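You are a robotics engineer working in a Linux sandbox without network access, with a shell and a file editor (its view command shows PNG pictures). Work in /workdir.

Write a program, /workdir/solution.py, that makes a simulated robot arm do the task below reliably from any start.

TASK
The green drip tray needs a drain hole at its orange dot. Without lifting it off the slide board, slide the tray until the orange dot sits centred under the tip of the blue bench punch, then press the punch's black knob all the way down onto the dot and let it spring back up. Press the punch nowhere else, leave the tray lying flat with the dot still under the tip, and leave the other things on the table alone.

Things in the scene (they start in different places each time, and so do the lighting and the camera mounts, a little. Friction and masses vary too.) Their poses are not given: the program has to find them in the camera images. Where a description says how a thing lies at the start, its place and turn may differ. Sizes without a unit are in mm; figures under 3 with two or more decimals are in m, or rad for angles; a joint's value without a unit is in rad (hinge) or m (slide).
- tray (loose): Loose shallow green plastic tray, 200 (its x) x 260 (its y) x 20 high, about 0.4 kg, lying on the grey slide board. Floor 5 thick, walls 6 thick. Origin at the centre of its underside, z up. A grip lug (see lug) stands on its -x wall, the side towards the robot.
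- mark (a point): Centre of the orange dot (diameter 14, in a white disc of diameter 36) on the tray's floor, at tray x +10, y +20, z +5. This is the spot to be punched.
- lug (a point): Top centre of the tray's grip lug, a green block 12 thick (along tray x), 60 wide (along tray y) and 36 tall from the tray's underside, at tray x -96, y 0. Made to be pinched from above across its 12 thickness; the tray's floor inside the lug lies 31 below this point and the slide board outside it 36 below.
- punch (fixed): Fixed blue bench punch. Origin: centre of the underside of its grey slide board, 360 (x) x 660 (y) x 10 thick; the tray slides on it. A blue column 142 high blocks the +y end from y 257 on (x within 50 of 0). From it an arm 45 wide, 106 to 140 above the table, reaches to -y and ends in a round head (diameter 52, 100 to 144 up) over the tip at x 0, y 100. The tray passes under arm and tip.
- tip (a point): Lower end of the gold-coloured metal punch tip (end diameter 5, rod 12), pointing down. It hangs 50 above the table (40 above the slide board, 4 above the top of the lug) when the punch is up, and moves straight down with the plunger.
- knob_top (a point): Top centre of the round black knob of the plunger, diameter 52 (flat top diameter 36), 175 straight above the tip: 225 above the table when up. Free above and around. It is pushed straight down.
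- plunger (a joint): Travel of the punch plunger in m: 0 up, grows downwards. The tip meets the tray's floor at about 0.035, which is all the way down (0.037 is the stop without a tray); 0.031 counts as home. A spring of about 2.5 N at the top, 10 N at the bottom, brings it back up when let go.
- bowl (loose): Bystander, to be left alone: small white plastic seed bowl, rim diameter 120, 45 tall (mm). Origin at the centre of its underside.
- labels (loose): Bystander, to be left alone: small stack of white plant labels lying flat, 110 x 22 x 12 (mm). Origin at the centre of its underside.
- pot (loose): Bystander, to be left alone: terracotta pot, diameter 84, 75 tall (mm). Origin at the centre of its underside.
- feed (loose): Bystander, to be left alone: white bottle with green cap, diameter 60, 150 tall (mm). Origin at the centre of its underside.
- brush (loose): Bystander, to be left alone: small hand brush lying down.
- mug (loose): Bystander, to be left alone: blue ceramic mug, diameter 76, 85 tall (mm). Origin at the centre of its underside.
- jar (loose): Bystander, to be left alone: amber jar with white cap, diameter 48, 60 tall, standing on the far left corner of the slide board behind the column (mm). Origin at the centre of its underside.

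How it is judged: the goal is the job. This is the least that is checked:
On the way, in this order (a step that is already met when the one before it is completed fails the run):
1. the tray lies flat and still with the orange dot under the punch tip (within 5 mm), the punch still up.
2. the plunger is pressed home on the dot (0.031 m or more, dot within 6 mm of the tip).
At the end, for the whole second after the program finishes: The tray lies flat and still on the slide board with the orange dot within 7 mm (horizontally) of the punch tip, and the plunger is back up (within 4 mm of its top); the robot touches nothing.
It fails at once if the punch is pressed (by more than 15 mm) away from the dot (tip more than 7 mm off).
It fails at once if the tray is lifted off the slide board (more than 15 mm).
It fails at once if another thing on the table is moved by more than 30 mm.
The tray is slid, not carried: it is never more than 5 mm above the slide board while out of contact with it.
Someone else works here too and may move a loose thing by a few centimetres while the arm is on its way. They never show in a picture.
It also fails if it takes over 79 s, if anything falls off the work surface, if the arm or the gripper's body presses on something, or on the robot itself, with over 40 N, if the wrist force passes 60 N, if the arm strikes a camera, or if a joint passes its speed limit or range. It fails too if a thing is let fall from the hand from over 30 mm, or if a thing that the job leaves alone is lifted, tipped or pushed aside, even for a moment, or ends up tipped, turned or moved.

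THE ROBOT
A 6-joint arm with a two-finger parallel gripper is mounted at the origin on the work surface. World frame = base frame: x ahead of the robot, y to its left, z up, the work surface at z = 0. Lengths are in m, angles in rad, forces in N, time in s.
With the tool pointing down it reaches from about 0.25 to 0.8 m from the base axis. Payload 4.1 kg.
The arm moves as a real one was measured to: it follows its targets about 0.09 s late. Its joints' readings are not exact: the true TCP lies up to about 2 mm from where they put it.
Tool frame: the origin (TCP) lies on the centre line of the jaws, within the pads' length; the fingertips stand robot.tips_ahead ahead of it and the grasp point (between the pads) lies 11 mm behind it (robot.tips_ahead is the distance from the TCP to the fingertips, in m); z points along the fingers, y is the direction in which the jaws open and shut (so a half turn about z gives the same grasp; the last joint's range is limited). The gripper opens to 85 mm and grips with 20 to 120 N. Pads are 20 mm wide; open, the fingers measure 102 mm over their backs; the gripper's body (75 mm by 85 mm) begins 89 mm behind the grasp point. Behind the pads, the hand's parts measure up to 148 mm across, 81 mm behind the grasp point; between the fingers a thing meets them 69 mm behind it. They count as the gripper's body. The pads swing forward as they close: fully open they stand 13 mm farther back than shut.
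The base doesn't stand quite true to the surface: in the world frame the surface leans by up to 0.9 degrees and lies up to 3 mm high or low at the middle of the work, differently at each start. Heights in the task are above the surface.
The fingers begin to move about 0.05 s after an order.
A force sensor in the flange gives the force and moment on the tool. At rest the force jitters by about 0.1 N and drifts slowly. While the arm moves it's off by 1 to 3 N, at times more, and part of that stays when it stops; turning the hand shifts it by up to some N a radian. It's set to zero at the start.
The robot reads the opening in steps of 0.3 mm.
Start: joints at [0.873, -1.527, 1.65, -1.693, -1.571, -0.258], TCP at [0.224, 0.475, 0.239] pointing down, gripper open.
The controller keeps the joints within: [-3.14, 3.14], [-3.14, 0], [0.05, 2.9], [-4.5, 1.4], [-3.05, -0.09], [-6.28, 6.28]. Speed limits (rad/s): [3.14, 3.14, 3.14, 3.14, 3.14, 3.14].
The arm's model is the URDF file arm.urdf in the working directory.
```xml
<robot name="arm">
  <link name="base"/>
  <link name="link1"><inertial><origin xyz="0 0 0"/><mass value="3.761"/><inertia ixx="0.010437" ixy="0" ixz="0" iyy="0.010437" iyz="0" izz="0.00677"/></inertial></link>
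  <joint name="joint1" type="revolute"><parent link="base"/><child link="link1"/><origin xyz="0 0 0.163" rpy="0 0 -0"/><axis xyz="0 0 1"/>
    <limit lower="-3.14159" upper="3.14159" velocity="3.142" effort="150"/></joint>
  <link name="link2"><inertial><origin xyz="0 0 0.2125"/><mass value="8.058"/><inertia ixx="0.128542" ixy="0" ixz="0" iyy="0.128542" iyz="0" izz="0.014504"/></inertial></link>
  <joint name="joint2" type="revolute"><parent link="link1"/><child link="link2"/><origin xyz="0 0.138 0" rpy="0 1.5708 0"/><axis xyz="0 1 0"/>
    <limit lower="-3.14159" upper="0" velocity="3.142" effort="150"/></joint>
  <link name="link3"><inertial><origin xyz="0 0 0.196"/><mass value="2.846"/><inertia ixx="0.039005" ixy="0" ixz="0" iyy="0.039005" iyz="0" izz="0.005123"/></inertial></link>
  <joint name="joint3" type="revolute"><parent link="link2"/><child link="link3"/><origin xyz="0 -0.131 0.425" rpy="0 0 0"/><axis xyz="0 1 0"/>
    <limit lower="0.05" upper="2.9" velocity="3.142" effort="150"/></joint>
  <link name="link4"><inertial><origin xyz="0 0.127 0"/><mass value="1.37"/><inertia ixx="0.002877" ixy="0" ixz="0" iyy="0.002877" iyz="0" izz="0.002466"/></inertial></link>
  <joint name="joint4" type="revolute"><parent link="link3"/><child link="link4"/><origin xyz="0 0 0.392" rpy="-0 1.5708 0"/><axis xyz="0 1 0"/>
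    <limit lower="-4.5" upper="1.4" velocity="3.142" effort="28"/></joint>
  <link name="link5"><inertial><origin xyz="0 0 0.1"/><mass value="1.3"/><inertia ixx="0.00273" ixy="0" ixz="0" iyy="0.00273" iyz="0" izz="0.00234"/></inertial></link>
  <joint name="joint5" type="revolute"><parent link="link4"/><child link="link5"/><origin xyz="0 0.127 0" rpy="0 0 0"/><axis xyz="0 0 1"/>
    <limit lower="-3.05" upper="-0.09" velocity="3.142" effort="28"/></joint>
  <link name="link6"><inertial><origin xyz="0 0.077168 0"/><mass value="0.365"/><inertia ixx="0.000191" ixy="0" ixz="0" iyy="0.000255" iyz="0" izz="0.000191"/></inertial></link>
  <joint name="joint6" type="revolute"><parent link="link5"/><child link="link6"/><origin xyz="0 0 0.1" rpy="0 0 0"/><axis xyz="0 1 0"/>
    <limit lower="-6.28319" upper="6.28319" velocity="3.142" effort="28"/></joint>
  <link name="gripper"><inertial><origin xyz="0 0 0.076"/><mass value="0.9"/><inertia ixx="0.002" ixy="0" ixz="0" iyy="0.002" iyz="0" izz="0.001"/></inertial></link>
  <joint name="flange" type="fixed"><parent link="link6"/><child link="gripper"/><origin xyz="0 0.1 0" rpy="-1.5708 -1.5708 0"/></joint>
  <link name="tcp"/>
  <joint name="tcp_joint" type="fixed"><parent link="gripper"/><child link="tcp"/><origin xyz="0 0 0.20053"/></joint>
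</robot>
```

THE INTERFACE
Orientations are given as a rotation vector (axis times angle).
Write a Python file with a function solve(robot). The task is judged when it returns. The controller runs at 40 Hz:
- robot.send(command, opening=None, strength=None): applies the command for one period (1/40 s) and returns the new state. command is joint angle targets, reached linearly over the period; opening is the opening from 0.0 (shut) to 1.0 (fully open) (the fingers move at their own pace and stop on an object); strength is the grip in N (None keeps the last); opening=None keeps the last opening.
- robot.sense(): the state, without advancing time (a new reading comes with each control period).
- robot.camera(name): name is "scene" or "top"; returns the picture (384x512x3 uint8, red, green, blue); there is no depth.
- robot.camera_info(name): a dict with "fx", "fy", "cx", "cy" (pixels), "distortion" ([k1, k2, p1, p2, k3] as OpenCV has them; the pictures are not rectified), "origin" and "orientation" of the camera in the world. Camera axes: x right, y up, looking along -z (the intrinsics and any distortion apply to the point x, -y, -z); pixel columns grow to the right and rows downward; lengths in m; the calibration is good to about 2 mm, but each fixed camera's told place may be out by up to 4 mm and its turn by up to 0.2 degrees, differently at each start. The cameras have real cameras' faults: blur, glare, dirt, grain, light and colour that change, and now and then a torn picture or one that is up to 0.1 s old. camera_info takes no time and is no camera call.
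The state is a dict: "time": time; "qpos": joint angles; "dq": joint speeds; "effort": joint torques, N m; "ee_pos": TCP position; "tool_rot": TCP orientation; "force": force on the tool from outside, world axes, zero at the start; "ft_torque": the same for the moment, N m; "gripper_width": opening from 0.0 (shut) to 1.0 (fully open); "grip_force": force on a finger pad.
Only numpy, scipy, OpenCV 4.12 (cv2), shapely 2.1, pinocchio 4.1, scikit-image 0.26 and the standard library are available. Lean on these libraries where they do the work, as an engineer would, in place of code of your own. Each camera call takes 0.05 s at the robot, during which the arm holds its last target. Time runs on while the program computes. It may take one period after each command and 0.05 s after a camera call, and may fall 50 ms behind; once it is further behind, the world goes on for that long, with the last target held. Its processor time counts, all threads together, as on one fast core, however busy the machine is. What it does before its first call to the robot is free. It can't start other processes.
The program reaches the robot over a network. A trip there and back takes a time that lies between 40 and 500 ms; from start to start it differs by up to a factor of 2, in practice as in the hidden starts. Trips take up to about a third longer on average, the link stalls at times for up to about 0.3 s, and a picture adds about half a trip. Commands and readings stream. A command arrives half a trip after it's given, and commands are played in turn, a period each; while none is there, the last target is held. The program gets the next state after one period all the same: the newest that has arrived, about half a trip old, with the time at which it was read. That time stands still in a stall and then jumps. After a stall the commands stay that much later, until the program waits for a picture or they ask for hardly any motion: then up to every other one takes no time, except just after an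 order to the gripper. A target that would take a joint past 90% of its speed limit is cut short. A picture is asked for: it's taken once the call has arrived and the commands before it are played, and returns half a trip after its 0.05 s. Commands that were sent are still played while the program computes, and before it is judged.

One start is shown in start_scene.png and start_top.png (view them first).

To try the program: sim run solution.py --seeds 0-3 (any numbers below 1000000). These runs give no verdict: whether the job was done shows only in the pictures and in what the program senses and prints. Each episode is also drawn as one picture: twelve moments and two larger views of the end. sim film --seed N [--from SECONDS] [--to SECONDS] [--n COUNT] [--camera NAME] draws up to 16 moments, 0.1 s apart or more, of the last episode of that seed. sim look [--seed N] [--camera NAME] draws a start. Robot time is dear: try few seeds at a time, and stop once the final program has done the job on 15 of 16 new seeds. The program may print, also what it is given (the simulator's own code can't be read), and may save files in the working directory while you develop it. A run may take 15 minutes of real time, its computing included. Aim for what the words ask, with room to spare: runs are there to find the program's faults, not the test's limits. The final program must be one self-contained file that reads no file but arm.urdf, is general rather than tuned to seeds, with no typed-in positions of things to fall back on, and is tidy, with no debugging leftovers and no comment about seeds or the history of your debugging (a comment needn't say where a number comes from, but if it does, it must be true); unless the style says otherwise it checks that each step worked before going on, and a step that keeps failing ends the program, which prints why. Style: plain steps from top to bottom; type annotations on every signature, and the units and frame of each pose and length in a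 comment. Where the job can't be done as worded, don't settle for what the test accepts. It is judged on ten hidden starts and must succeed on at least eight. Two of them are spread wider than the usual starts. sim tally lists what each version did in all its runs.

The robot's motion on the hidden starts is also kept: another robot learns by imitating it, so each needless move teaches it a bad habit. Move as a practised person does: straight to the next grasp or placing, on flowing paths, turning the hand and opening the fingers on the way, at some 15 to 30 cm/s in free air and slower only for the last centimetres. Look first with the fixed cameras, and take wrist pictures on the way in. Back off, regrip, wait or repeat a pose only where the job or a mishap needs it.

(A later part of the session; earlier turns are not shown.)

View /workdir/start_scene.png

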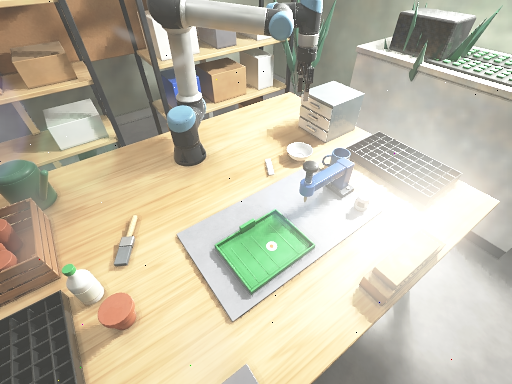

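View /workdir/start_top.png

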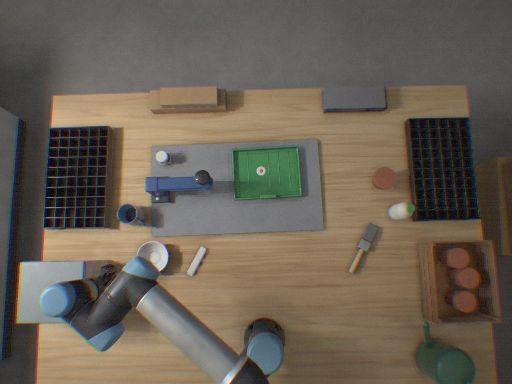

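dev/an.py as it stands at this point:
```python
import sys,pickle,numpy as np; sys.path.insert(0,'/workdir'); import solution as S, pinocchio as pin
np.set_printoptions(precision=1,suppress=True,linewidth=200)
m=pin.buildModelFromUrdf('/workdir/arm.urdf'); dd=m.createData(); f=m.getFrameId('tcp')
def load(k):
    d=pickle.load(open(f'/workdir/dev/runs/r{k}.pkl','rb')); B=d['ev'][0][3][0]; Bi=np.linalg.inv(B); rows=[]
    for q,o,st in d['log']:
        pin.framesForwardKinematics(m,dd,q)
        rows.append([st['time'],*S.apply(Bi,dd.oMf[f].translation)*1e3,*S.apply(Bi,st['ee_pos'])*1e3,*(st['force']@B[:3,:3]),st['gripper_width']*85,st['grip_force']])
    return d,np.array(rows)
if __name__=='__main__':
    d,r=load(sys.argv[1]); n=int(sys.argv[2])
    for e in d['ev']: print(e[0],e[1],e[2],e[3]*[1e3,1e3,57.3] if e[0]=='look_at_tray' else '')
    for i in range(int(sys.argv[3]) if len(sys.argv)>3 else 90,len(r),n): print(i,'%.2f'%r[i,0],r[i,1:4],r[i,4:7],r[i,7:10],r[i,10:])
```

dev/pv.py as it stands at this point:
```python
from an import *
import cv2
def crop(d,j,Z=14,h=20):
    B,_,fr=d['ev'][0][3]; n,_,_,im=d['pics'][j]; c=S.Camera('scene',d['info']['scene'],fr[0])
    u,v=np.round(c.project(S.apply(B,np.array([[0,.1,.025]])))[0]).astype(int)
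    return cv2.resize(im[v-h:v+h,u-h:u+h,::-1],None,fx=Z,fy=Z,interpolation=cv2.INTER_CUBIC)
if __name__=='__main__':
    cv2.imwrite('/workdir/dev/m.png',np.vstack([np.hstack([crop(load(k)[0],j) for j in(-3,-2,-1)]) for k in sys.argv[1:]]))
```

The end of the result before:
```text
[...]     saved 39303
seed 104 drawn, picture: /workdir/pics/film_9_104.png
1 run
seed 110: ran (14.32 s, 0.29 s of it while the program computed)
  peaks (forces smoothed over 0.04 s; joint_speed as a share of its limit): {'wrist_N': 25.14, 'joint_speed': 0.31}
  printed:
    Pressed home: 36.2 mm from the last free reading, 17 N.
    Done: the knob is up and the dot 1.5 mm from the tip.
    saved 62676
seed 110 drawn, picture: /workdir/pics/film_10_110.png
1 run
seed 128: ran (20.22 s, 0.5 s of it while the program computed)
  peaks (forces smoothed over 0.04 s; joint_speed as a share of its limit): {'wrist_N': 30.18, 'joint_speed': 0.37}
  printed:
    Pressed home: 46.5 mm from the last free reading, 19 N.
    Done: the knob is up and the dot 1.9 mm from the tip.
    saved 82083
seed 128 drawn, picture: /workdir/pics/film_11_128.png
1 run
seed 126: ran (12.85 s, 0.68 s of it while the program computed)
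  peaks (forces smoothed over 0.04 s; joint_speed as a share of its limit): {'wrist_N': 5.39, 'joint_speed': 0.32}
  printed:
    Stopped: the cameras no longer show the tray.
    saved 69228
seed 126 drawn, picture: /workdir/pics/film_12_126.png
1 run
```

```bash
cd /workdir; python3 dev/an.py 82083 3 290;  python3 dev/an.py 39303 3 130; python3 dev/an.py 69228 30; cd dev; cat > rl.py <<'E'
# replay every picture taken after the survey
from an import *
import cv2
class R:
    def __init__(s,im): s.im=im
    def camera(s,n): return s.im
def replay(k,draw=False):
    d,r=load(k); B,p0,fr=d['ev'][0][3]; cams={n:S.Camera(n,d['info'][n],f) for n,f in zip(('scene','top'),fr)}; out=[]
    for n,i,t,im in d['pics']:
        c=cams[n]; pic=S.take_picture(R(im),c); hand=()
        if i:
            pin.framesForwardKinematics(m,dd,d['log'][i-1][0]); hand=tuple(S.apply(dd.oMf[f].homogeneous,S.box(*h)) for h in S.HAND)
        rough=S.find_tray(pic,c,B); p=S.fit_tray(pic,c,B,rough,hand); q=rough if p is None else p
        E=[S.outline(th,pic,c,B,q,1.5,hand) for th in('tray','disc')]
        print(k,n,i,rough*[1e3,1e3,57.3],None if p is None else p*[1e3,1e3,57.3],['%.2f/%d'%(e.support(c,B@S.tray_pose(q)),e.sought) for e in E])
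        Z=6; a=cv2.resize(im[...,::-1],None,fx=Z,fy=Z,interpolation=cv2.INTER_CUBIC); P=lambda p:tuple(int(v) for v in np.round((p+.5)*Z-.5))
        for e in E:
            for x in c.project(S.apply(B@S.tray_pose(q),e.points)): cv2.circle(a,P(x),2,(0,255,255),-1)
            for x in e.pixels: cv2.circle(a,P(x),2,(0,0,255),-1)
        u,v=P(c.project(S.apply(B@S.tray_pose(q),np.zeros((1,3))))[0]); out.append(a[v-300:v+300,u-300:u+300])
    return out
if __name__=='__main__':
    o=replay(sys.argv[1]); o=o[int(sys.argv[2]):][:6]; o+=[o[0]*0]*(6-len(o)); cv2.imwrite('/workdir/dev/m.png',np.vstack([np.hstack(o[:3]),np.hstack(o[3:])]))
E
python3 rl.py 69228 2
```

View /workdir/dev/m.png

View /workdir/pics/film_9_104.png

```text
survey 0 0 
look_at_tray 100 100 [-27.7 -34.8  15.1]
look_at_tray 149 149 [-27.6 -35.7  14.7]
grip_lug 0 150 
look_at_tray 205 205 [-11.6  79.5  -1.1]
slide_tray 150 205 
go_to_knob 205 270 
look_at_tray 270 270 [-11.9  79.7  -0.8]
press_knob 270 494 
look_at_tray 494 494 [-12.1  80.4  -0.7]
290 12.69 [ -0.  100.  223.2] [  0.  100.  245.2] [-2.8  0.7  0.1] [0. 0.]
293 12.76 [ -0.  100.  218.7] [  0.1 100.  242. ] [-2.5  1.2  0.1] [0. 0.]
296 12.76 [ -0.  100.  214.2] [  0.1 100.  242. ] [-2.5  1.2  0.1] [0. 0.]
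299 12.76 [ -0.  100.  209.7] [  0.1 100.  242. ] [-2.5  1.2  0.1] [0. 0.]
302 13.00 [ -0.  100.  206.7] [  0.  100.  228.2] [-2.2  0.9  2.9] [0.  1.7]
305 13.07 [ -0.  100.  205.7] [  0.1 100.  226.7] [-2.5  0.5  4. ] [0.  1.8]
308 13.11 [ -0.  100.  205.3] [  0.1 100.  226.6] [-3.1  0.5  3.7] [-0.   1.9]
311 13.22 [ -0.  100.  205.2] [  0.1 100.  223.8] [-4.3  0.5  5.7] [-0.   2.3]
314 13.28 [ -0.  100.  205.1] [  0.1 100.  220.5] [-4.7  0.9  5.2] [-0.   2.7]
317 13.34 [ -0.  100.  205.1] [  0.1 100.  216.6] [-5.1  0.9  7. ] [-0.   3.1]
320 13.43 [ -0.  100.  205.1] [  0.1 100.  211.7] [-4.6  0.5  8.1] [-0.   3.6]
323 13.48 [ -0. 100. 205.] [  0.1 100.  208.8] [-4.2  1.   7.3] [-0.   3.9]
326 13.52 [ -0. 100. 205.] [  0.1 100.  207.8] [-4.2  0.7  8.2] [-0.  4.]
329 13.65 [ -0.  100.  204.8] [  0.2 100.  206.1] [-4.8  1.   8.1] [-0.   4.1]
332 13.72 [ -0. 100. 204.] [  0.2 100.  205.8] [-4.1  0.5  7.9] [-0.   4.1]
335 13.80 [ -0.  100.  203.6] [  0.1 100.  205.7] [-4.8  0.5  8.2] [-0.   4.2]
338 13.88 [ -0.  100.  203.4] [  0.1 100.  205.7] [-4.9  0.2  8.3] [-0.   4.2]
341 13.97 [ -0.  100.  203.3] [  0.2 100.  205.7] [-4.9  0.6  8.2] [-0.   4.2]
344 14.03 [ -0.  100.  203.2] [  0.1 100.  205.4] [-5.3  0.5  8.2] [-0.   4.2]
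347 14.10 [ -0.  100.  202.9] [  0.1 100.  204.9] [-5.2  0.5  8.3] [-0.   4.3]
350 14.18 [ -0.  100.  202.5] [  0.1 100.  204.4] [-5.2  0.7  8.4] [-0.   4.3]
353 14.27 [ -0. 100. 202.] [  0.1 100.  204.1] [-4.8  1.1  8. ] [-0.   4.3]
356 14.33 [ -0.  100.  201.7] [  0.1 100.  204. ] [-4.9  0.5  8.9] [-0.   4.3]
359 14.40 [ -0.  100.  201.6] [  0.2 100.  203.9] [-4.8  0.9  8.9] [-0.   4.4]
362 14.42 [ -0.  100.  201.5] [  0.2 100.  203.8] [-4.8  0.7  8.9] [-0.   4.4]
365 14.49 [ -0.  100.  201.3] [  0.2 100.  203.6] [-5.1  0.7  9. ] [-0.   4.4]
368 14.64 [ -0.  100.  200.9] [  0.1 100.  202.8] [-5.1  1.   9.4] [-0.   4.5]
371 14.72 [ -0.  100.  200.5] [  0.2 100.  202.5] [-5.2  0.8  9.2] [-0.   4.5]
374 14.79 [ -0.  100.  200.1] [  0.2 100.  202.2] [-5.4  0.6  9.5] [-0.   4.5]
377 14.86 [ -0.  100.  199.9] [  0.1 100.  202.1] [-5.3  1.2  9.2] [-0.   4.5]
380 14.94 [ -0.  100.  199.7] [  0.1 100.  202. ] [-5.9  0.9  9.7] [-0.   4.6]
383 15.02 [ -0.  100.  199.5] [  0.2 100.  201.7] [-5.5  1.2  9.8] [-0.   4.6]
386 15.02 [ -0.  100.  199.3] [  0.2 100.  201.7] [-5.5  1.2  9.8] [-0.   4.6]
389 15.09 [ -0.  100.  199.1] [  0.2 100.  201.2] [-6.3  1.  10.1] [-0.   4.7]
392 15.25 [ -0.  100.  198.7] [  0.2 100.  200.6] [-6.   1.2  9.9] [-0.   4.7]
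395 15.32 [ -0.  100.  198.3] [  0.2 100.  200.4] [-5.7  1.1  9.8] [-0.   4.7]
398 15.39 [ -0.  100.  198.1] [  0.2 100.  200.3] [-5.9  1.4 10.1] [-0.   4.8]
401 15.46 [ -0.  100.  197.8] [  0.1 100.  200. ] [-5.4  1.1  9.8] [-0.   4.8]
404 15.54 [ -0.  100.  197.6] [  0.2 100.  199.7] [-5.8  1.2  9.9] [-0.   4.8]
407 15.62 [ -0.  100.  197.3] [  0.2 100.  199.3] [-5.7  0.9  9.6] [-0.   4.9]
410 15.69 [ -0. 100. 197.] [  0.2 100.  199. ] [-5.7  1.   9.8] [-0.   4.9]
413 15.78 [ -0.  100.  196.6] [  0.2 100.  198.8] [-5.6  1.1  9.8] [-0.   4.9]
416 15.83 [ -0.  100.  196.4] [  0.2 100.  198.6] [-5.8  1.4  9.9] [-0.   4.9]
419 15.91 [ -0.  100.  196.2] [  0.2 100.  198.4] [-5.6  1.   9.5] [-0.  5.]
422 16.00 [ -0.  100.  195.9] [  0.2 100.  198.1] [-5.7  1.1  9.8] [-0.  5.]
425 16.05 [ -0.  100.  195.7] [  0.2 100.  197.9] [-5.8  1.3  9.7] [-0.  5.]
428 16.12 [ -0.  100.  195.5] [  0.2 100.  197.6] [-5.8  1.   9.8] [-0.   5.1]
431 16.22 [ -0.  100.  195.1] [  0.2 100.  197.2] [-6.1  1.  10.1] [-0.   5.1]
434 16.29 [ -0.  100.  194.8] [  0.2 100.  196.9] [-5.5  1.5  9.8] [-0.   5.1]
437 16.36 [ -0.  100.  194.5] [  0.2 100.  196.7] [-5.9  1.2 10. ] [-0.   5.1]
440 16.43 [ -0.  100.  194.3] [  0.2 100.  196.5] [-5.5  0.9 10.3] [-0.   5.2]
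443 16.50 [ -0.  100.  194.1] [  0.2 100.  196.3] [-6.   0.5 10.2] [-0.   5.2]
446 16.58 [ -0.  100.  193.8] [  0.2 100.  195.9] [-5.6  1.1 10.5] [-0.   5.2]
449 16.65 [ -0.  100.  193.5] [  0.2 100.  195.7] [-6.4  0.7 12.5] [-0.   6.4]
452 16.67 [ -0.  100.  193.3] [  0.2 100.  195.7] [-6.3  0.8 13.3] [-0.   6.7]
455 16.74 [ -0.  100.  193.2] [  0.2 100.  195.6] [-7.8  1.1 16.2] [-0.  8.]
458 16.88 [ -0.  100.  193.3] [  0.3 100.  195.4] [-9.1  1.6 20.1] [-0. 10.]
461 16.95 [ -0.  100.  194.6] [  0.3  99.9 195.4] [-10.2   1.4  23.1] [ 0.  11.4]
464 17.01 [ -0. 100. 199.] [  0.3 100.  195.3] [-11.6   1.4  25.2] [ 0.  12.6]
467 17.10 [ -0.  100.  206.4] [  0.3 100.  195.2] [-12.6   1.6  27.4] [ 0.  13.7]
470 17.15 [ -0. 100. 215.] [  0.3 100.  195.2] [-13.    1.5  28.2] [ 0.  14.1]
473 17.25 [ -0.  100.  223.7] [  0.3 100.  195.2] [-11.9   1.2  23.9] [ 0.  12.3]
476 17.27 [ -0.  100.  232.5] [  0.3 100.  195.3] [-11.3   1.2  22.3] [ 0.  11.2]
479 17.34 [ -0.  100.  241.2] [  0.1 100.  195.7] [-6.4  0.9  9.2] [0.  4.9]
482 17.48 [ -0.  100.  249.8] [  0.1 100.  203.2] [-3.8  0.1  6.7] [0.  3.8]
485 17.55 [ -0.  100.  257.2] [  0.1  99.9 210.9] [-4.3  0.1  6.1] [0. 3.]
488 17.64 [ -0.  100.  261.5] [  0.1  99.9 221.3] [-3.4 -0.5  3.5] [0.  1.8]
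491 17.71 [ -0.  100.  262.9] [  0.1  99.9 229. ] [-3.5 -0.8  1.2] [-0.  1.]
survey 0 0 
look_at_tray 101 101 [42.8 58.2  6.1]
look_at_tray 151 151 [43.  57.8  5.8]
grip_lug 0 152 
look_at_tray 189 189 [-10.9  79.6  -0.1]
slide_tray 152 189 
go_to_knob 189 255 
look_at_tray 255 255 [-10.9  79.5  -0.1]
press_knob 255 355 
look_at_tray 355 355 [-10.9  79.5  -0.1]
130 4.83 [-51.5  37.4  35.6] [-50.4  27.9  61.7] [-0.4  1.4  1.2] [48.  0.]
133 4.92 [-51.6  37.9  34.2] [-50.7  30.6  54.4] [-0.5  2.3  0.6] [48.  0.]
136 4.98 [-51.6  38.   34. ] [-50.9  32.2  50.1] [-0.4  2.6  0.3] [48.  0.]
139 5.05 [-51.6  38.   34. ] [-51.1  33.9  45.2] [0.3 0.8 0.3] [48.  0.]
142 5.12 [-51.6  38.   34. ] [-51.4  35.8  40.2] [0.1 1.6 0.8] [48.  0.]
145 5.17 [-51.6  38.   34. ] [-51.5  36.7  37.7] [-0.5  2.7 -0.7] [48.  0.]
148 5.27 [-51.6  38.   34. ] [-51.6  37.6  35.3] [-0.3  2.2 -0.4] [45.6  0. ]
151 5.83 [-51.6  38.   34. ] [-51.4  38.   34.2] [0.3 1.9 3. ] [ 9.1 42.5]
154 5.94 [-52.  38.  34.] [-51.4  38.   34.2] [-0.2  1.9  3. ] [ 9.1 42.5]
157 6.01 [-54.8  38.5  34. ] [-51.4  38.   34.2] [0.1 1.8 2.6] [ 9.1 42.5]
160 6.07 [-61.7  40.4  34. ] [-51.4  38.1  34.2] [0.2 2.2 3.1] [ 9.1 42.5]
163 6.17 [-71.5  44.1  34. ] [-51.4  38.   34.2] [0.1 2.1 3. ] [ 9.1 42.5]
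166 6.22 [-81.8  48.8  34. ] [-51.4  38.   34.2] [1.  2.2 2.3] [ 9.1 42.5]
169 6.29 [-91.9  54.2  34. ] [-52.2  38.1  34.2] [2.  1.6 1. ] [ 9.1 42.4]
172 6.39 [-101.    60.3   34. ] [-57.2  39.1  34.1] [3.7 0.5 2. ] [ 9.1 42.4]
175 6.44 [-107.2   66.1   34. ] [-62.1  40.7  34.1] [ 1.3 -0.2  2. ] [ 9.1 42.4]
178 6.55 [-107.    69.6   34. ] [-76.1  46.2  34.1] [1.  1.2 1.7] [ 9.1 42.4]
181 6.60 [-106.1   69.8   34. ] [-82.9  49.5  34.1] [0.8 0.1 2.4] [ 9.1 42.4]
184 6.67 [-106.1   69.8   34. ] [-92.8  55.   34.1] [-0.6  2.2  0.7] [ 9.1 42.4]
187 6.77 [-106.1   69.8   34. ] [-101.1   60.6   34.1] [ 2.   2.2 -0.5] [ 9.1 42.3]
190 7.28 [-106.1   69.8   34. ] [-106.    69.7   34.2] [-2.2  0.7  3.7] [ 9.1 42.7]
193 7.35 [-106.1   69.8   34. ] [-106.    69.7   34.2] [-2.   0.9  3.8] [ 9.1 42.7]
196 7.43 [-106.1   69.8   34. ] [-106.    69.7   34.2] [-2.   0.6  3.6] [ 9.1 42.7]
199 7.52 [-106.1   69.6   34.7] [-106.    69.7   34.2] [-1.8  0.9  3.9] [ 9.1 42.7]
202 7.58 [-106.1   67.7   39.7] [-106.    69.7   34.2] [-1.9  0.7  3.7] [ 9.1 42.7]
205 7.65 [-106.    63.3   51.9] [-106.1   69.8   34.1] [-0.5  1.9  0.2] [12.8  0. ]
208 7.71 [-105.9   56.9   69.8] [-106.1   69.8   34. ] [0.1 1.3 0.4] [21.3  0. ]
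211 7.82 [-105.6   50.2   89.4] [-106.1   69.8   34. ] [-0.1  1.5  0.1] [28.  0.]
214 7.89 [-104.9   44.   109.2] [-106.2   69.7   34.4] [ 0.5  1.9 -0.2] [28.  0.]
217 7.97 [-103.5   38.9  129.2] [-106.4   68.4   37.5] [-0.2  1.8 -1.1] [28.  0.]
220 8.04 [-100.9   35.4  149.5] [-106.4   65.1   46.7] [ 1.   1.8 -0.5] [28.  0.]
223 8.10 [-96.6  34.7 169.7] [-106.3   60.9   58.2] [-2.   1.1 -0.3] [28.  0.]
226 8.13 [-90.2  37.6 189.2] [-106.1   58.1   66.1] [-0.4  2.2  1.4] [26.7  0. ]
229 8.20 [-81.8  43.9 207.1] [-105.6   52.3   83.1] [1.2 0.6 1.4] [17.1  0. ]
232 8.32 [-72.   52.8 223. ] [-104.2   42.2  116.1] [-1.8  2.   0.2] [0.3 0. ]
235 8.38 [-61.1  63.3 237.2] [-103.1   39.   129.6] [-1.3  1.4 -1. ] [0. 0.]
238 8.47 [-49.3  74.9 249.6] [-99.1  35.2 156.6] [-0.6  0.3 -0.6] [0. 0.]
241 8.57 [-35.8  87.  259.7] [-92.6  36.4 180.9] [0.6 0.8 1.9] [0. 0.]
244 8.63 [-19.5  97.4 262.7] [-86.   40.4 197.5] [-0.6  1.3  1.5] [0. 0.]
247 8.71 [ -6.8  99.9 254.6] [-77.   47.9 214.4] [-0.6  1.   0.9] [0. 0.]
250 8.80 [ -1.2 100.  249.2] [-64.3  59.8 232.7] [-1.1  1.7  1.6] [0. 0.]
253 8.86 [ -0. 100. 248.] [-55.4  68.5 243. ] [-1.2 -0.6 -1. ] [0. 0.]
256 9.43 [ -0.  100.  247.8] [ -0.  100.  247.9] [0.  1.6 0.5] [0. 0.]
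259 9.51 [ -0.  100.  246.1] [  0. 100. 248.] [-0.1  1.3  0.4] [0. 0.]
262 9.58 [ -0.  100.  242.7] [ -0. 100. 248.] [-0.4  1.3  0.2] [0. 0.]
265 9.66 [ -0.  100.  238.2] [ -0. 100. 248.] [ 0.3  1.4 -0.2] [0. 0.]
268 9.72 [ -0.  100.  233.7] [  0. 100. 248.] [-0.3  1.1  0.6] [0. 0.]
271 9.79 [ -0.  100.  229.2] [  0.  100.  247.6] [-0.1  1.8  0.6] [0. 0.]
274 9.87 [ -0.  100.  224.7] [  0.  100.  245.8] [0.4 0.7 0.1] [0. 0.]
277 9.95 [ -0.  100.  220.2] [  0.1 100.  242.1] [-0.2  0.6  0.5] [0. 0.]
280 10.03 [ -0.  100.  215.7] [  0.  100.  237.7] [-0.9  1.1 -0.3] [0. 0.]
283 10.10 [ -0.  100.  211.2] [  0.  100.  233.2] [-0.5  0.6  1.1] [0.  0.4]
286 10.18 [ -0.  100.  206.7] [  0.1 100.  228.9] [-0.8  1.8  4.2] [-0.  2.]
289 10.27 [ -0.  100.  202.2] [  0.1 100.  223.6] [-0.5  1.8  6.6] [-0.   2.6]
292 10.32 [ -0.  100.  198.8] [  0.1 100.  220.7] [-1.9  1.5  6.6] [-0.   2.9]
295 10.42 [ -0.  100.  197.3] [  0.1 100.  214.8] [-1.4  1.7  7. ] [-0.   3.6]
298 10.49 [ -0.  100.  196.6] [  0.1 100.  210.4] [-2.9  2.2  8.7] [-0.   4.1]
301 10.56 [ -0.  100.  196.4] [  0.1 100.  206.5] [-1.7  2.5  8.8] [-0.   4.5]
304 10.63 [ -0.  100.  196.3] [  0.1 100.1 202.2] [-1.8  2.6  9.8] [-0.   4.9]
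307 10.71 [ -0.  100.  196.2] [  0.2 100.1 199.7] [-2.   2.  11.1] [-0.   5.1]
310 10.79 [ -0.  100.  196.2] [  0.2 100.1 198.3] [-2.9  2.3 10.7] [-0.   5.2]
313 10.85 [ -0.  100.  195.8] [  0.2 100.1 198. ] [-4.9  2.6 15.2] [-0.   7.7]
316 10.88 [ -0.  100.  195.6] [  0.2 100.1 197.9] [-5.3  2.8 16.3] [-0.  8.]
319 11.02 [ -0.  100.  195.5] [  0.2 100.1 197.9] [-5.8  2.6 17.4] [-0.   8.8]
322 11.05 [ -0.  100.  196.3] [  0.3 100.1 197.9] [-6.3  2.4 17.5] [-0.   8.8]
325 11.12 [ -0.  100.  199.5] [  0.3 100.1 197.8] [-6.5  2.5 19.1] [-0.   9.4]
328 11.22 [ -0.  100.  206.1] [  0.3 100.1 197.7] [-8.1  3.  21.5] [ 0. 11.]
331 11.32 [ -0.  100.  214.6] [  0.3 100.1 197.7] [-8.3  3.  22.8] [ 0.  11.5]
334 11.38 [ -0.  100.  223.4] [  0.3 100.1 197.7] [-7.8  2.9 21.8] [ 0. 11.]
337 11.43 [ -0.  100.  232.2] [  0.2 100.1 197.9] [-5.8  3.1 14.8] [0.  7.5]
340 11.51 [ -0. 100. 241.] [  0.1 100.1 199.3] [-1.6  2.4  8.3] [0.  4.7]
343 11.61 [ -0.  100.  249.7] [  0.1 100.  206.5] [-1.1  2.4  7.1] [0.  3.7]
346 11.69 [ -0.  100.  257.1] [  0.1 100.  215.4] [-1.9  2.2  5.9] [0.  2.7]
349 11.74 [ -0.  100.  261.5] [  0.1 100.  221.1] [-1.7  1.6  4.5] [-0.   2.1]
352 11.82 [ -0.  100.  262.9] [  0.1  99.9 229.8] [-0.6  2.7  1.9] [-0.   1.2]
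survey 0 0 
look_at_tray 104 104 [-48.  -31.8   7.3]
look_at_tray 153 153 [-46.4 -32.5   7. ]
grip_lug 0 154 
look_at_tray 206 206 [-10.5  79.7  -0.1]
slide_tray 154 206 
go_to_knob 206 271 
90 3.08 [-143.1  -50.3  120.8] [-161.9    7.   172.6] [0.5 0.5 1.6] [48.  0.]
120 4.16 [-142.  -54.   56.] [-141.9  -54.    74. ] [-0.3  1.2  0.8] [48.  0.]
150 4.91 [-142.  -54.   34.] [-142.  -54.   34.] [0.8 0.5 0.2] [23.5  0. ]
180 5.98 [-120.6   23.2   34. ] [-131.5  -17.    34.2] [ 1.  -1.   1.6] [ 9.1 42.2]
210 7.90 [-107.5   70.3   34. ] [-107.3   70.1   34.2] [-0.2 -0.8  2.9] [ 9.1 42.2]
240 8.65 [-105.9   73.8  175.6] [-108.2   70.5   97.6] [-0.7  1.5  0.1] [10.9  0. ]
270 9.43 [ -0. 100. 248.] [-52.4  93.7 257.5] [ 0.   0.8 -0.4] [0. 0.]
69228 scene 0 [-51.2 -29.5   6. ] [-48.1 -31.8   7.3] ['0.97/59', '0.90/20']
69228 top 0 [-49.6 -32.2   9. ] [-47.9 -31.4   7.6] ['0.98/49', '1.00/20']
69228 scene 104 [-51.2 -29.5   6. ] [-48.  -31.8   7.3] ['0.94/52', '0.85/20']
69228 scene 153 [-45.2 -28.9   6. ] [-46.4 -32.5   7. ] ['0.94/54', '0.90/20']
69228 scene 206 [-12.  84.   0.] None ['0.75/44', '0.53/19']
69228 scene 206 [-12.  84.   0.] None ['0.77/44', '0.53/19']
69228 top 206 [-6. 78.  0.] [-10.5  79.7  -0.1] ['1.00/43', '0.00/0']
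69228 scene 271 [-12.  78.   0.] None ['0.74/50', '0.30/20']
69228 scene 271 [-12.  78.   0.] None ['0.70/50', '0.30/20']
69228 top 271 [-6. 90.  0.] None ['0.25/36', '0.00/1']
69228 scene 271 [-12.  78.   0.] None ['0.70/50', '0.30/20']
69228 top 271 [-6. 90.  0.] None ['0.22/36', '0.00/1']
```

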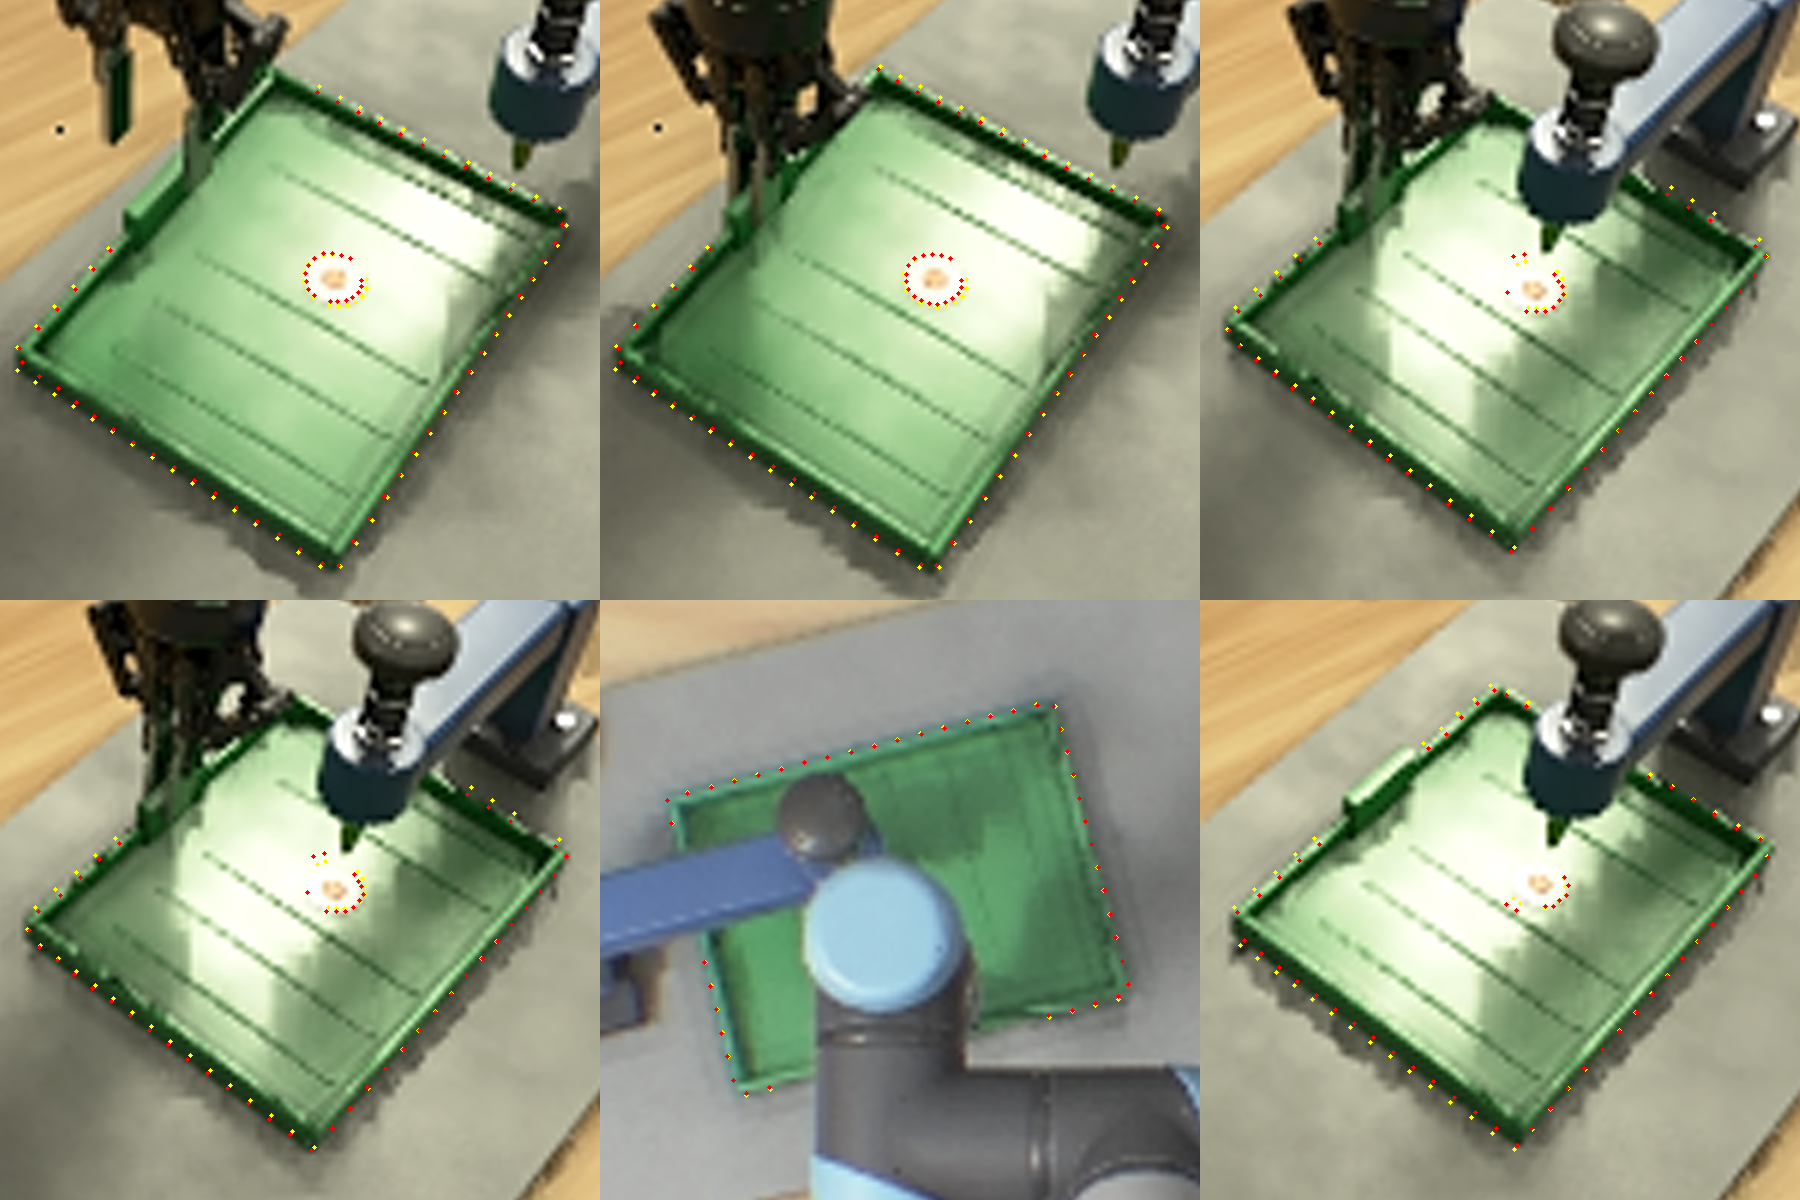

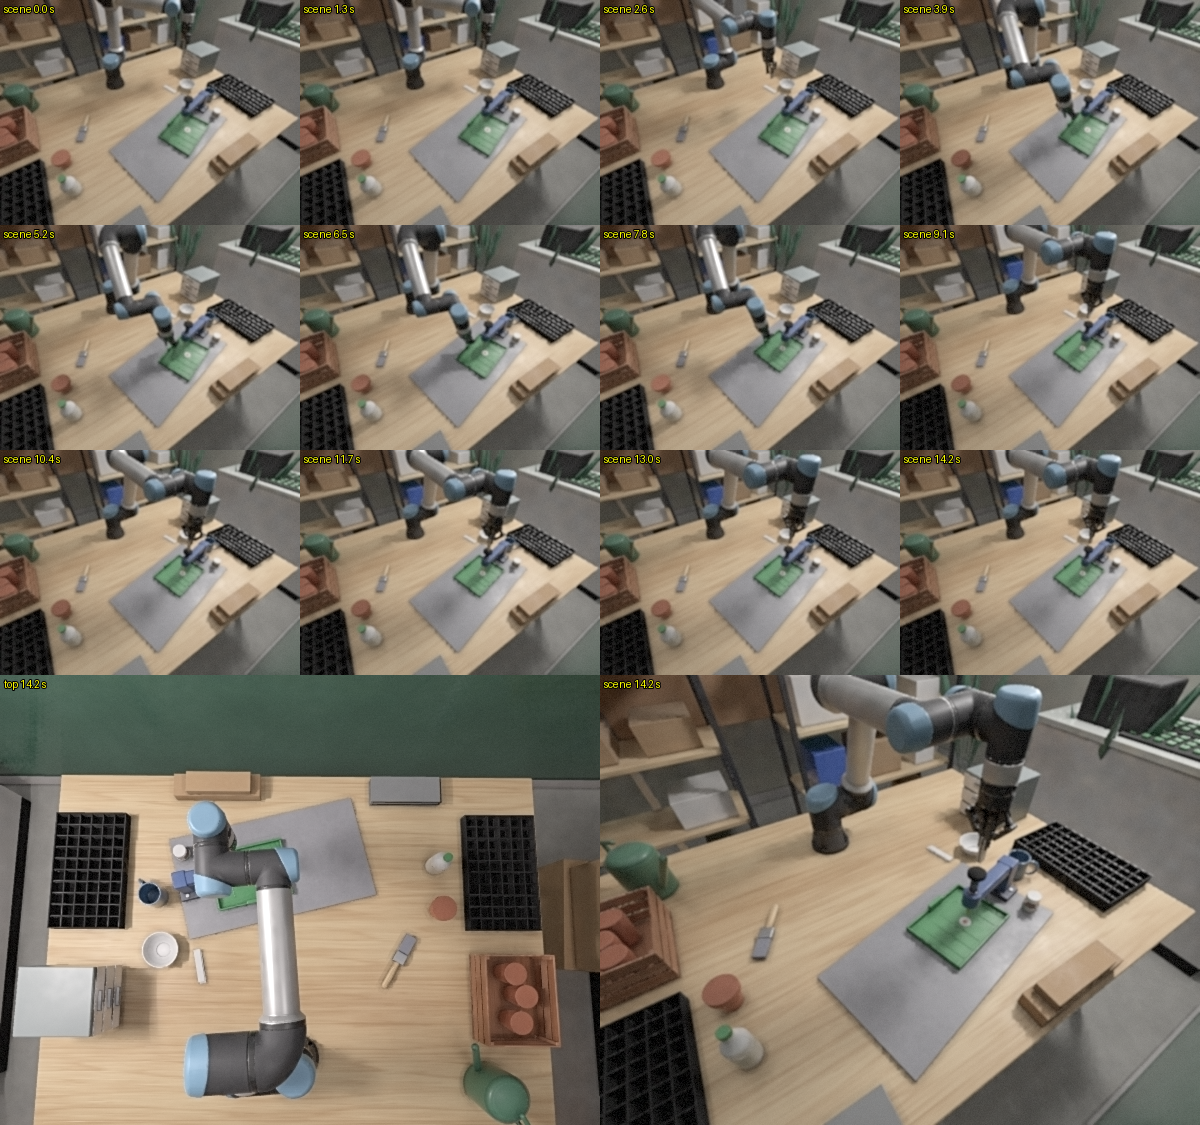

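```bash
cd /workdir/dev; cat > ex.py <<'E'
from an import *
import cv2,glob
from scipy.optimize import least_squares
class R:
    def __init__(s,im): s.im=im
    def camera(s,n): return s.im
DOT=S.lathe(S.MARK,[(0.007,0.005)])
def fit(img,c,B,solid,p,covers,free):
    u=np.append(p,0)
    for reach in(2.5,1.5):
        e=S.find_edges(img,c,solid,B@S.tray_pose(u[:3]),covers,reach)
        if len(e.points)<5: return np.full(3,np.nan),0
        u=least_squares(lambda v:np.r_[S.robust(e.misfit(c,B@S.tray_pose(v[:3]))-v[3]),v[3]/.4,(v[2]-p[2])*(0 if free else 1e3)],u,x_scale='jac').x
    return np.r_[S.apply(S.tray_pose(u[:3]),S.MARK)[:2]*1e3,u[3]],np.sum(abs(e.misfit(c,B@S.tray_pose(u[:3]))-u[3])<1)/e.sought
for fn in sorted(glob.glob('runs/*.pkl')):
    k=fn[6:-4]; d,r=load(k); B,p0,fr=d['ev'][0][3]; cams={n:S.Camera(n,d['info'][n],f) for n,f in zip(('scene','top'),fr)}
    for j,(n,i,t,im) in enumerate(d['pics'][:7]):
        if j in(2,3): continue
        c=cams[n]; pic=S.take_picture(R(im),c); hand=()
        if i: pin.framesForwardKinematics(m,dd,d['log'][i-1][0]); hand=tuple(S.apply(dd.oMf[f].homogeneous,S.box(*h)) for h in S.HAND)
        p=p0 if i==0 else S.GOAL
        over=[*(S.apply(B,x) for x in S.PUNCH),*hand]; cov=over+[S.apply(B@S.tray_pose(p),S.LUG)]
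        Rr,G,Bl=cv2.split(cv2.GaussianBlur(im.astype('f4'),(0,0),.5)+10); ref=np.r_[S.apply(S.tray_pose(p),S.MARK)[:2]*1e3,0]
        o=[fit(pic['disc'],c,B,S.DISC,p,over,0)]
        if n=='scene':
            o+=[fit(Rr-G,c,B,DOT,p,over,0)]+[fit((2*G-Rr-Bl)/(Rr+G+Bl)**e,c,B,S.TRAY,p,cov,1) for e in(.5,1,1.4)]
        else: o+=[fit(pic['tray'],c,B,S.TRAY,p,cov,1)]
        print(k,n[:3],i,' '.join('%-17s %.2f|'%(a-ref,b) for a,b in o))
E
OMP_NUM_THREADS=1 python3 ex.py
```

```text
39303 sce 0 [-0.3 -0.1 -0.1]  1.00| [-0.8  0.3 -0.1]  1.00| [-0.1  0.2 -0.4]  1.00| [ 1.2 -0.9 -0.7]  1.00| [ 1.8 -1.4 -0.8]  0.98|
39303 top 0 [-0.5  0.1  0. ]  1.00| [ 0.4 -0.3 -0.2]  1.00|
39303 sce 189 [-0.7 -1.  -0.1]  1.00| [-0.8 -0.6  0. ]  1.00| [-0.9 -0.1 -0.5]  1.00| [ 0.5 -1.7 -0.8]  0.98| [ 1.1 -2.4 -0.8]  0.96|
39303 sce 255 [-0.6 -0.9 -0.1]  1.00| [-0.9 -0.4  0. ]  1.00| [-1.  -0.3 -0.5]  1.00| [ 0.5 -1.9 -0.8]  1.00| [ 1.1 -2.5 -0.9]  0.98|
39303 sce 355 [-0.6 -0.9 -0.1]  1.00| [-0.7 -0.7  0. ]  1.00| [-1.  -0.3 -0.5]  1.00| [ 0.5 -1.9 -0.8]  1.00| [ 1.1 -2.5 -0.9]  0.96|
62676 sce 0 [-0.1 -0.5  0. ]  1.00| [-2.2 11.   0.2]  0.45| [-0.1  1.6 -0.6]  0.98| [ 0.8 -0.9 -0.6]  0.98| [ 1.4 -1.8 -0.7]  0.98|
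62676 top 0 [-0.3  0.3 -0. ]  1.00| [ 0.8 -0.6 -0.1]  1.00|
62676 sce 169 [ 0.1 -2.  -0.1]  0.95| [ 0.4 -2.   0. ]  1.00| [ 1.1 -1.4 -0.4]  0.93| [ 1.6 -2.3 -0.5]  1.00| [ 1.9 -2.7 -0.5]  1.00|
62676 sce 234 [ 0.2 -1.6 -0.1]  1.00| [ 0.3 -1.8  0. ]  1.00| [ 0.7 -1.3 -0.3]  0.96| [ 1.6 -2.3 -0.5]  1.00| [ 2.1 -2.8 -0.6]  1.00|
62676 sce 346 [ 0.3 -1.6 -0.1]  1.00| [ 0.3 -1.7  0. ]  1.00| [ 0.7 -1.3 -0.3]  0.94| [ 1.6 -2.2 -0.5]  1.00| [ 2.1 -2.8 -0.6]  1.00|
67910 sce 0 [ 0.3  0.2 -0. ]  1.00| [ 0.5 -0.6 -0.2]  1.00| [ 0.1 -0.1 -0.6]  1.00| [ 2.   0.2 -0.7]  1.00| [ 3.2  0.9 -0.9]  1.00|
67910 top 0 [-0.3  0.1  0. ]  1.00| [-0.1 -0.  -0.1]  1.00|
67910 sce 235 [ 1.2 -1.5  0. ]  1.00| [ 1.  -2.  -0.1]  1.00| [ 1.4 -2.  -0.2]  1.00| [ 2.3 -2.5 -0.4]  0.98| [ 3.1 -3.1 -0.6]  0.96|
67910 sce 258 [ 0.   0.3 -0.1]  1.00| [-0.  -0.1 -0.2]  1.00| [ 0.  -0.  -0.2]  1.00| [ 0.9 -0.4 -0.4]  1.00| [ 2.4  0.8 -0.8]  0.88|
67910 sce 325 [-0.2  0.6 -0.1]  1.00| [-0.3  0.1 -0.2]  1.00| [-0.4 -0.2 -0.2]  1.00| [ 0.1 -1.  -0.3]  0.98| [ 0.6 -1.9 -0.4]  0.94|
69228 sce 0 [-1.6  0.4 -0.3]  0.90| [-0.8 -0.2 -0. ]  1.00| [ 0.3 -0.5 -0.6]  0.98| [ 1.7 -1.4 -0.8]  1.00| [ 2.1 -1.7 -0.8]  1.00|
69228 top 0 [-0.2  0.4  0.1]  1.00| [ 0.2  0.2 -0.1]  0.98|
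69228 sce 206 [-4.4 -8.6  0.1]  0.35| [0.2 0.1 0.1]     1.00| [ 0.1 -0.7 -0.6]  1.00| [ 1.1 -1.4 -0.7]  1.00| [ 1.6 -1.7 -0.7]  1.00|
69228 sce 206 [-4.3 -8.   0.2]  0.35| [0.2 0.1 0.1]     1.00| [ 0.1 -0.6 -0.6]  1.00| [ 1.1 -1.3 -0.7]  1.00| [ 1.6 -1.6 -0.7]  1.00|
69228 top 206 [nan nan nan]     0.00| [-0.4 -0.4 -0.1]  1.00|
82083 sce 0 [ 0.4  0.3 -0.1]  1.00| [ 0.2 -2.9  0.2]  0.60| [-1.3  1.4 -0.3]  0.75| [-1.   1.1 -0.3]  0.79| [-0.8  1.1 -0.3]  0.77|
82083 top 0 [ 0.2 -0.  -0. ]  1.00| [ 0.3 -0.4 -0. ]  1.00|
82083 sce 205 [-0.3 -0.8 -0.1]  1.00| [-0.1 -0.6  0. ]  0.90| [-1.2  5.1 -0.6]  0.85| [-0.7  4.7 -0.6]  0.82| [-0.4  4.  -0.5]  0.82|
82083 sce 205 [ 0.2 -0.9 -0.1]  1.00| [-1.3 -0.5  0.1]  0.95| [-2.6  4.  -0.5]  0.77| [-2.2  2.3 -0.5]  0.79| [-1.7  0.7 -0.4]  0.77|
82083 sce 270 [ 0.1 -0.7 -0.1]  1.00| [-1.1  0.3  0.1]  1.00| [-2.5  7.  -0.5]  0.89| [-1.9  6.  -0.6]  0.91| [-1.5  5.1 -0.6]  0.91|
87766 sce 0 [-0.8 -1.4 -0. ]  1.00| [-1.1 -1.1 -0.2]  1.00| [-0.7  1.5 -0.4]  1.00| [-0.8 -0.1 -0.4]  1.00| [-0.4 -1.3 -0.6]  0.84|
87766 top 0 [-0.1 -0.3 -0. ]  1.00| [ 0.9 -0.3 -0.1]  1.00|
87766 sce 230 [ 0.1 -1.6  0. ]  1.00| [-0.5 -1.2 -0. ]  1.00| [ 0.1  0.7 -0.3]  0.88| [-0.3 -0.6 -0.3]  1.00| [-0.8 -0.8 -0.2]  1.00|
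87766 sce 297 [-0.2 -1.2  0. ]  1.00| [-0.6 -1.1  0. ]  1.00| [-0.5  0.  -0.2]  0.94| [-0.5 -1.1 -0.4]  1.00| [-0.4 -1.8 -0.5]  1.00|
87766 sce 511 [-0.1 -1.2  0. ]  0.85| [ 0.4 -2.8  0. ]  0.90| [-0.5 -0.2 -0.2]  0.96| [-0.4 -1.1 -0.4]  1.00| [-0.5 -1.8 -0.5]  1.00|
```

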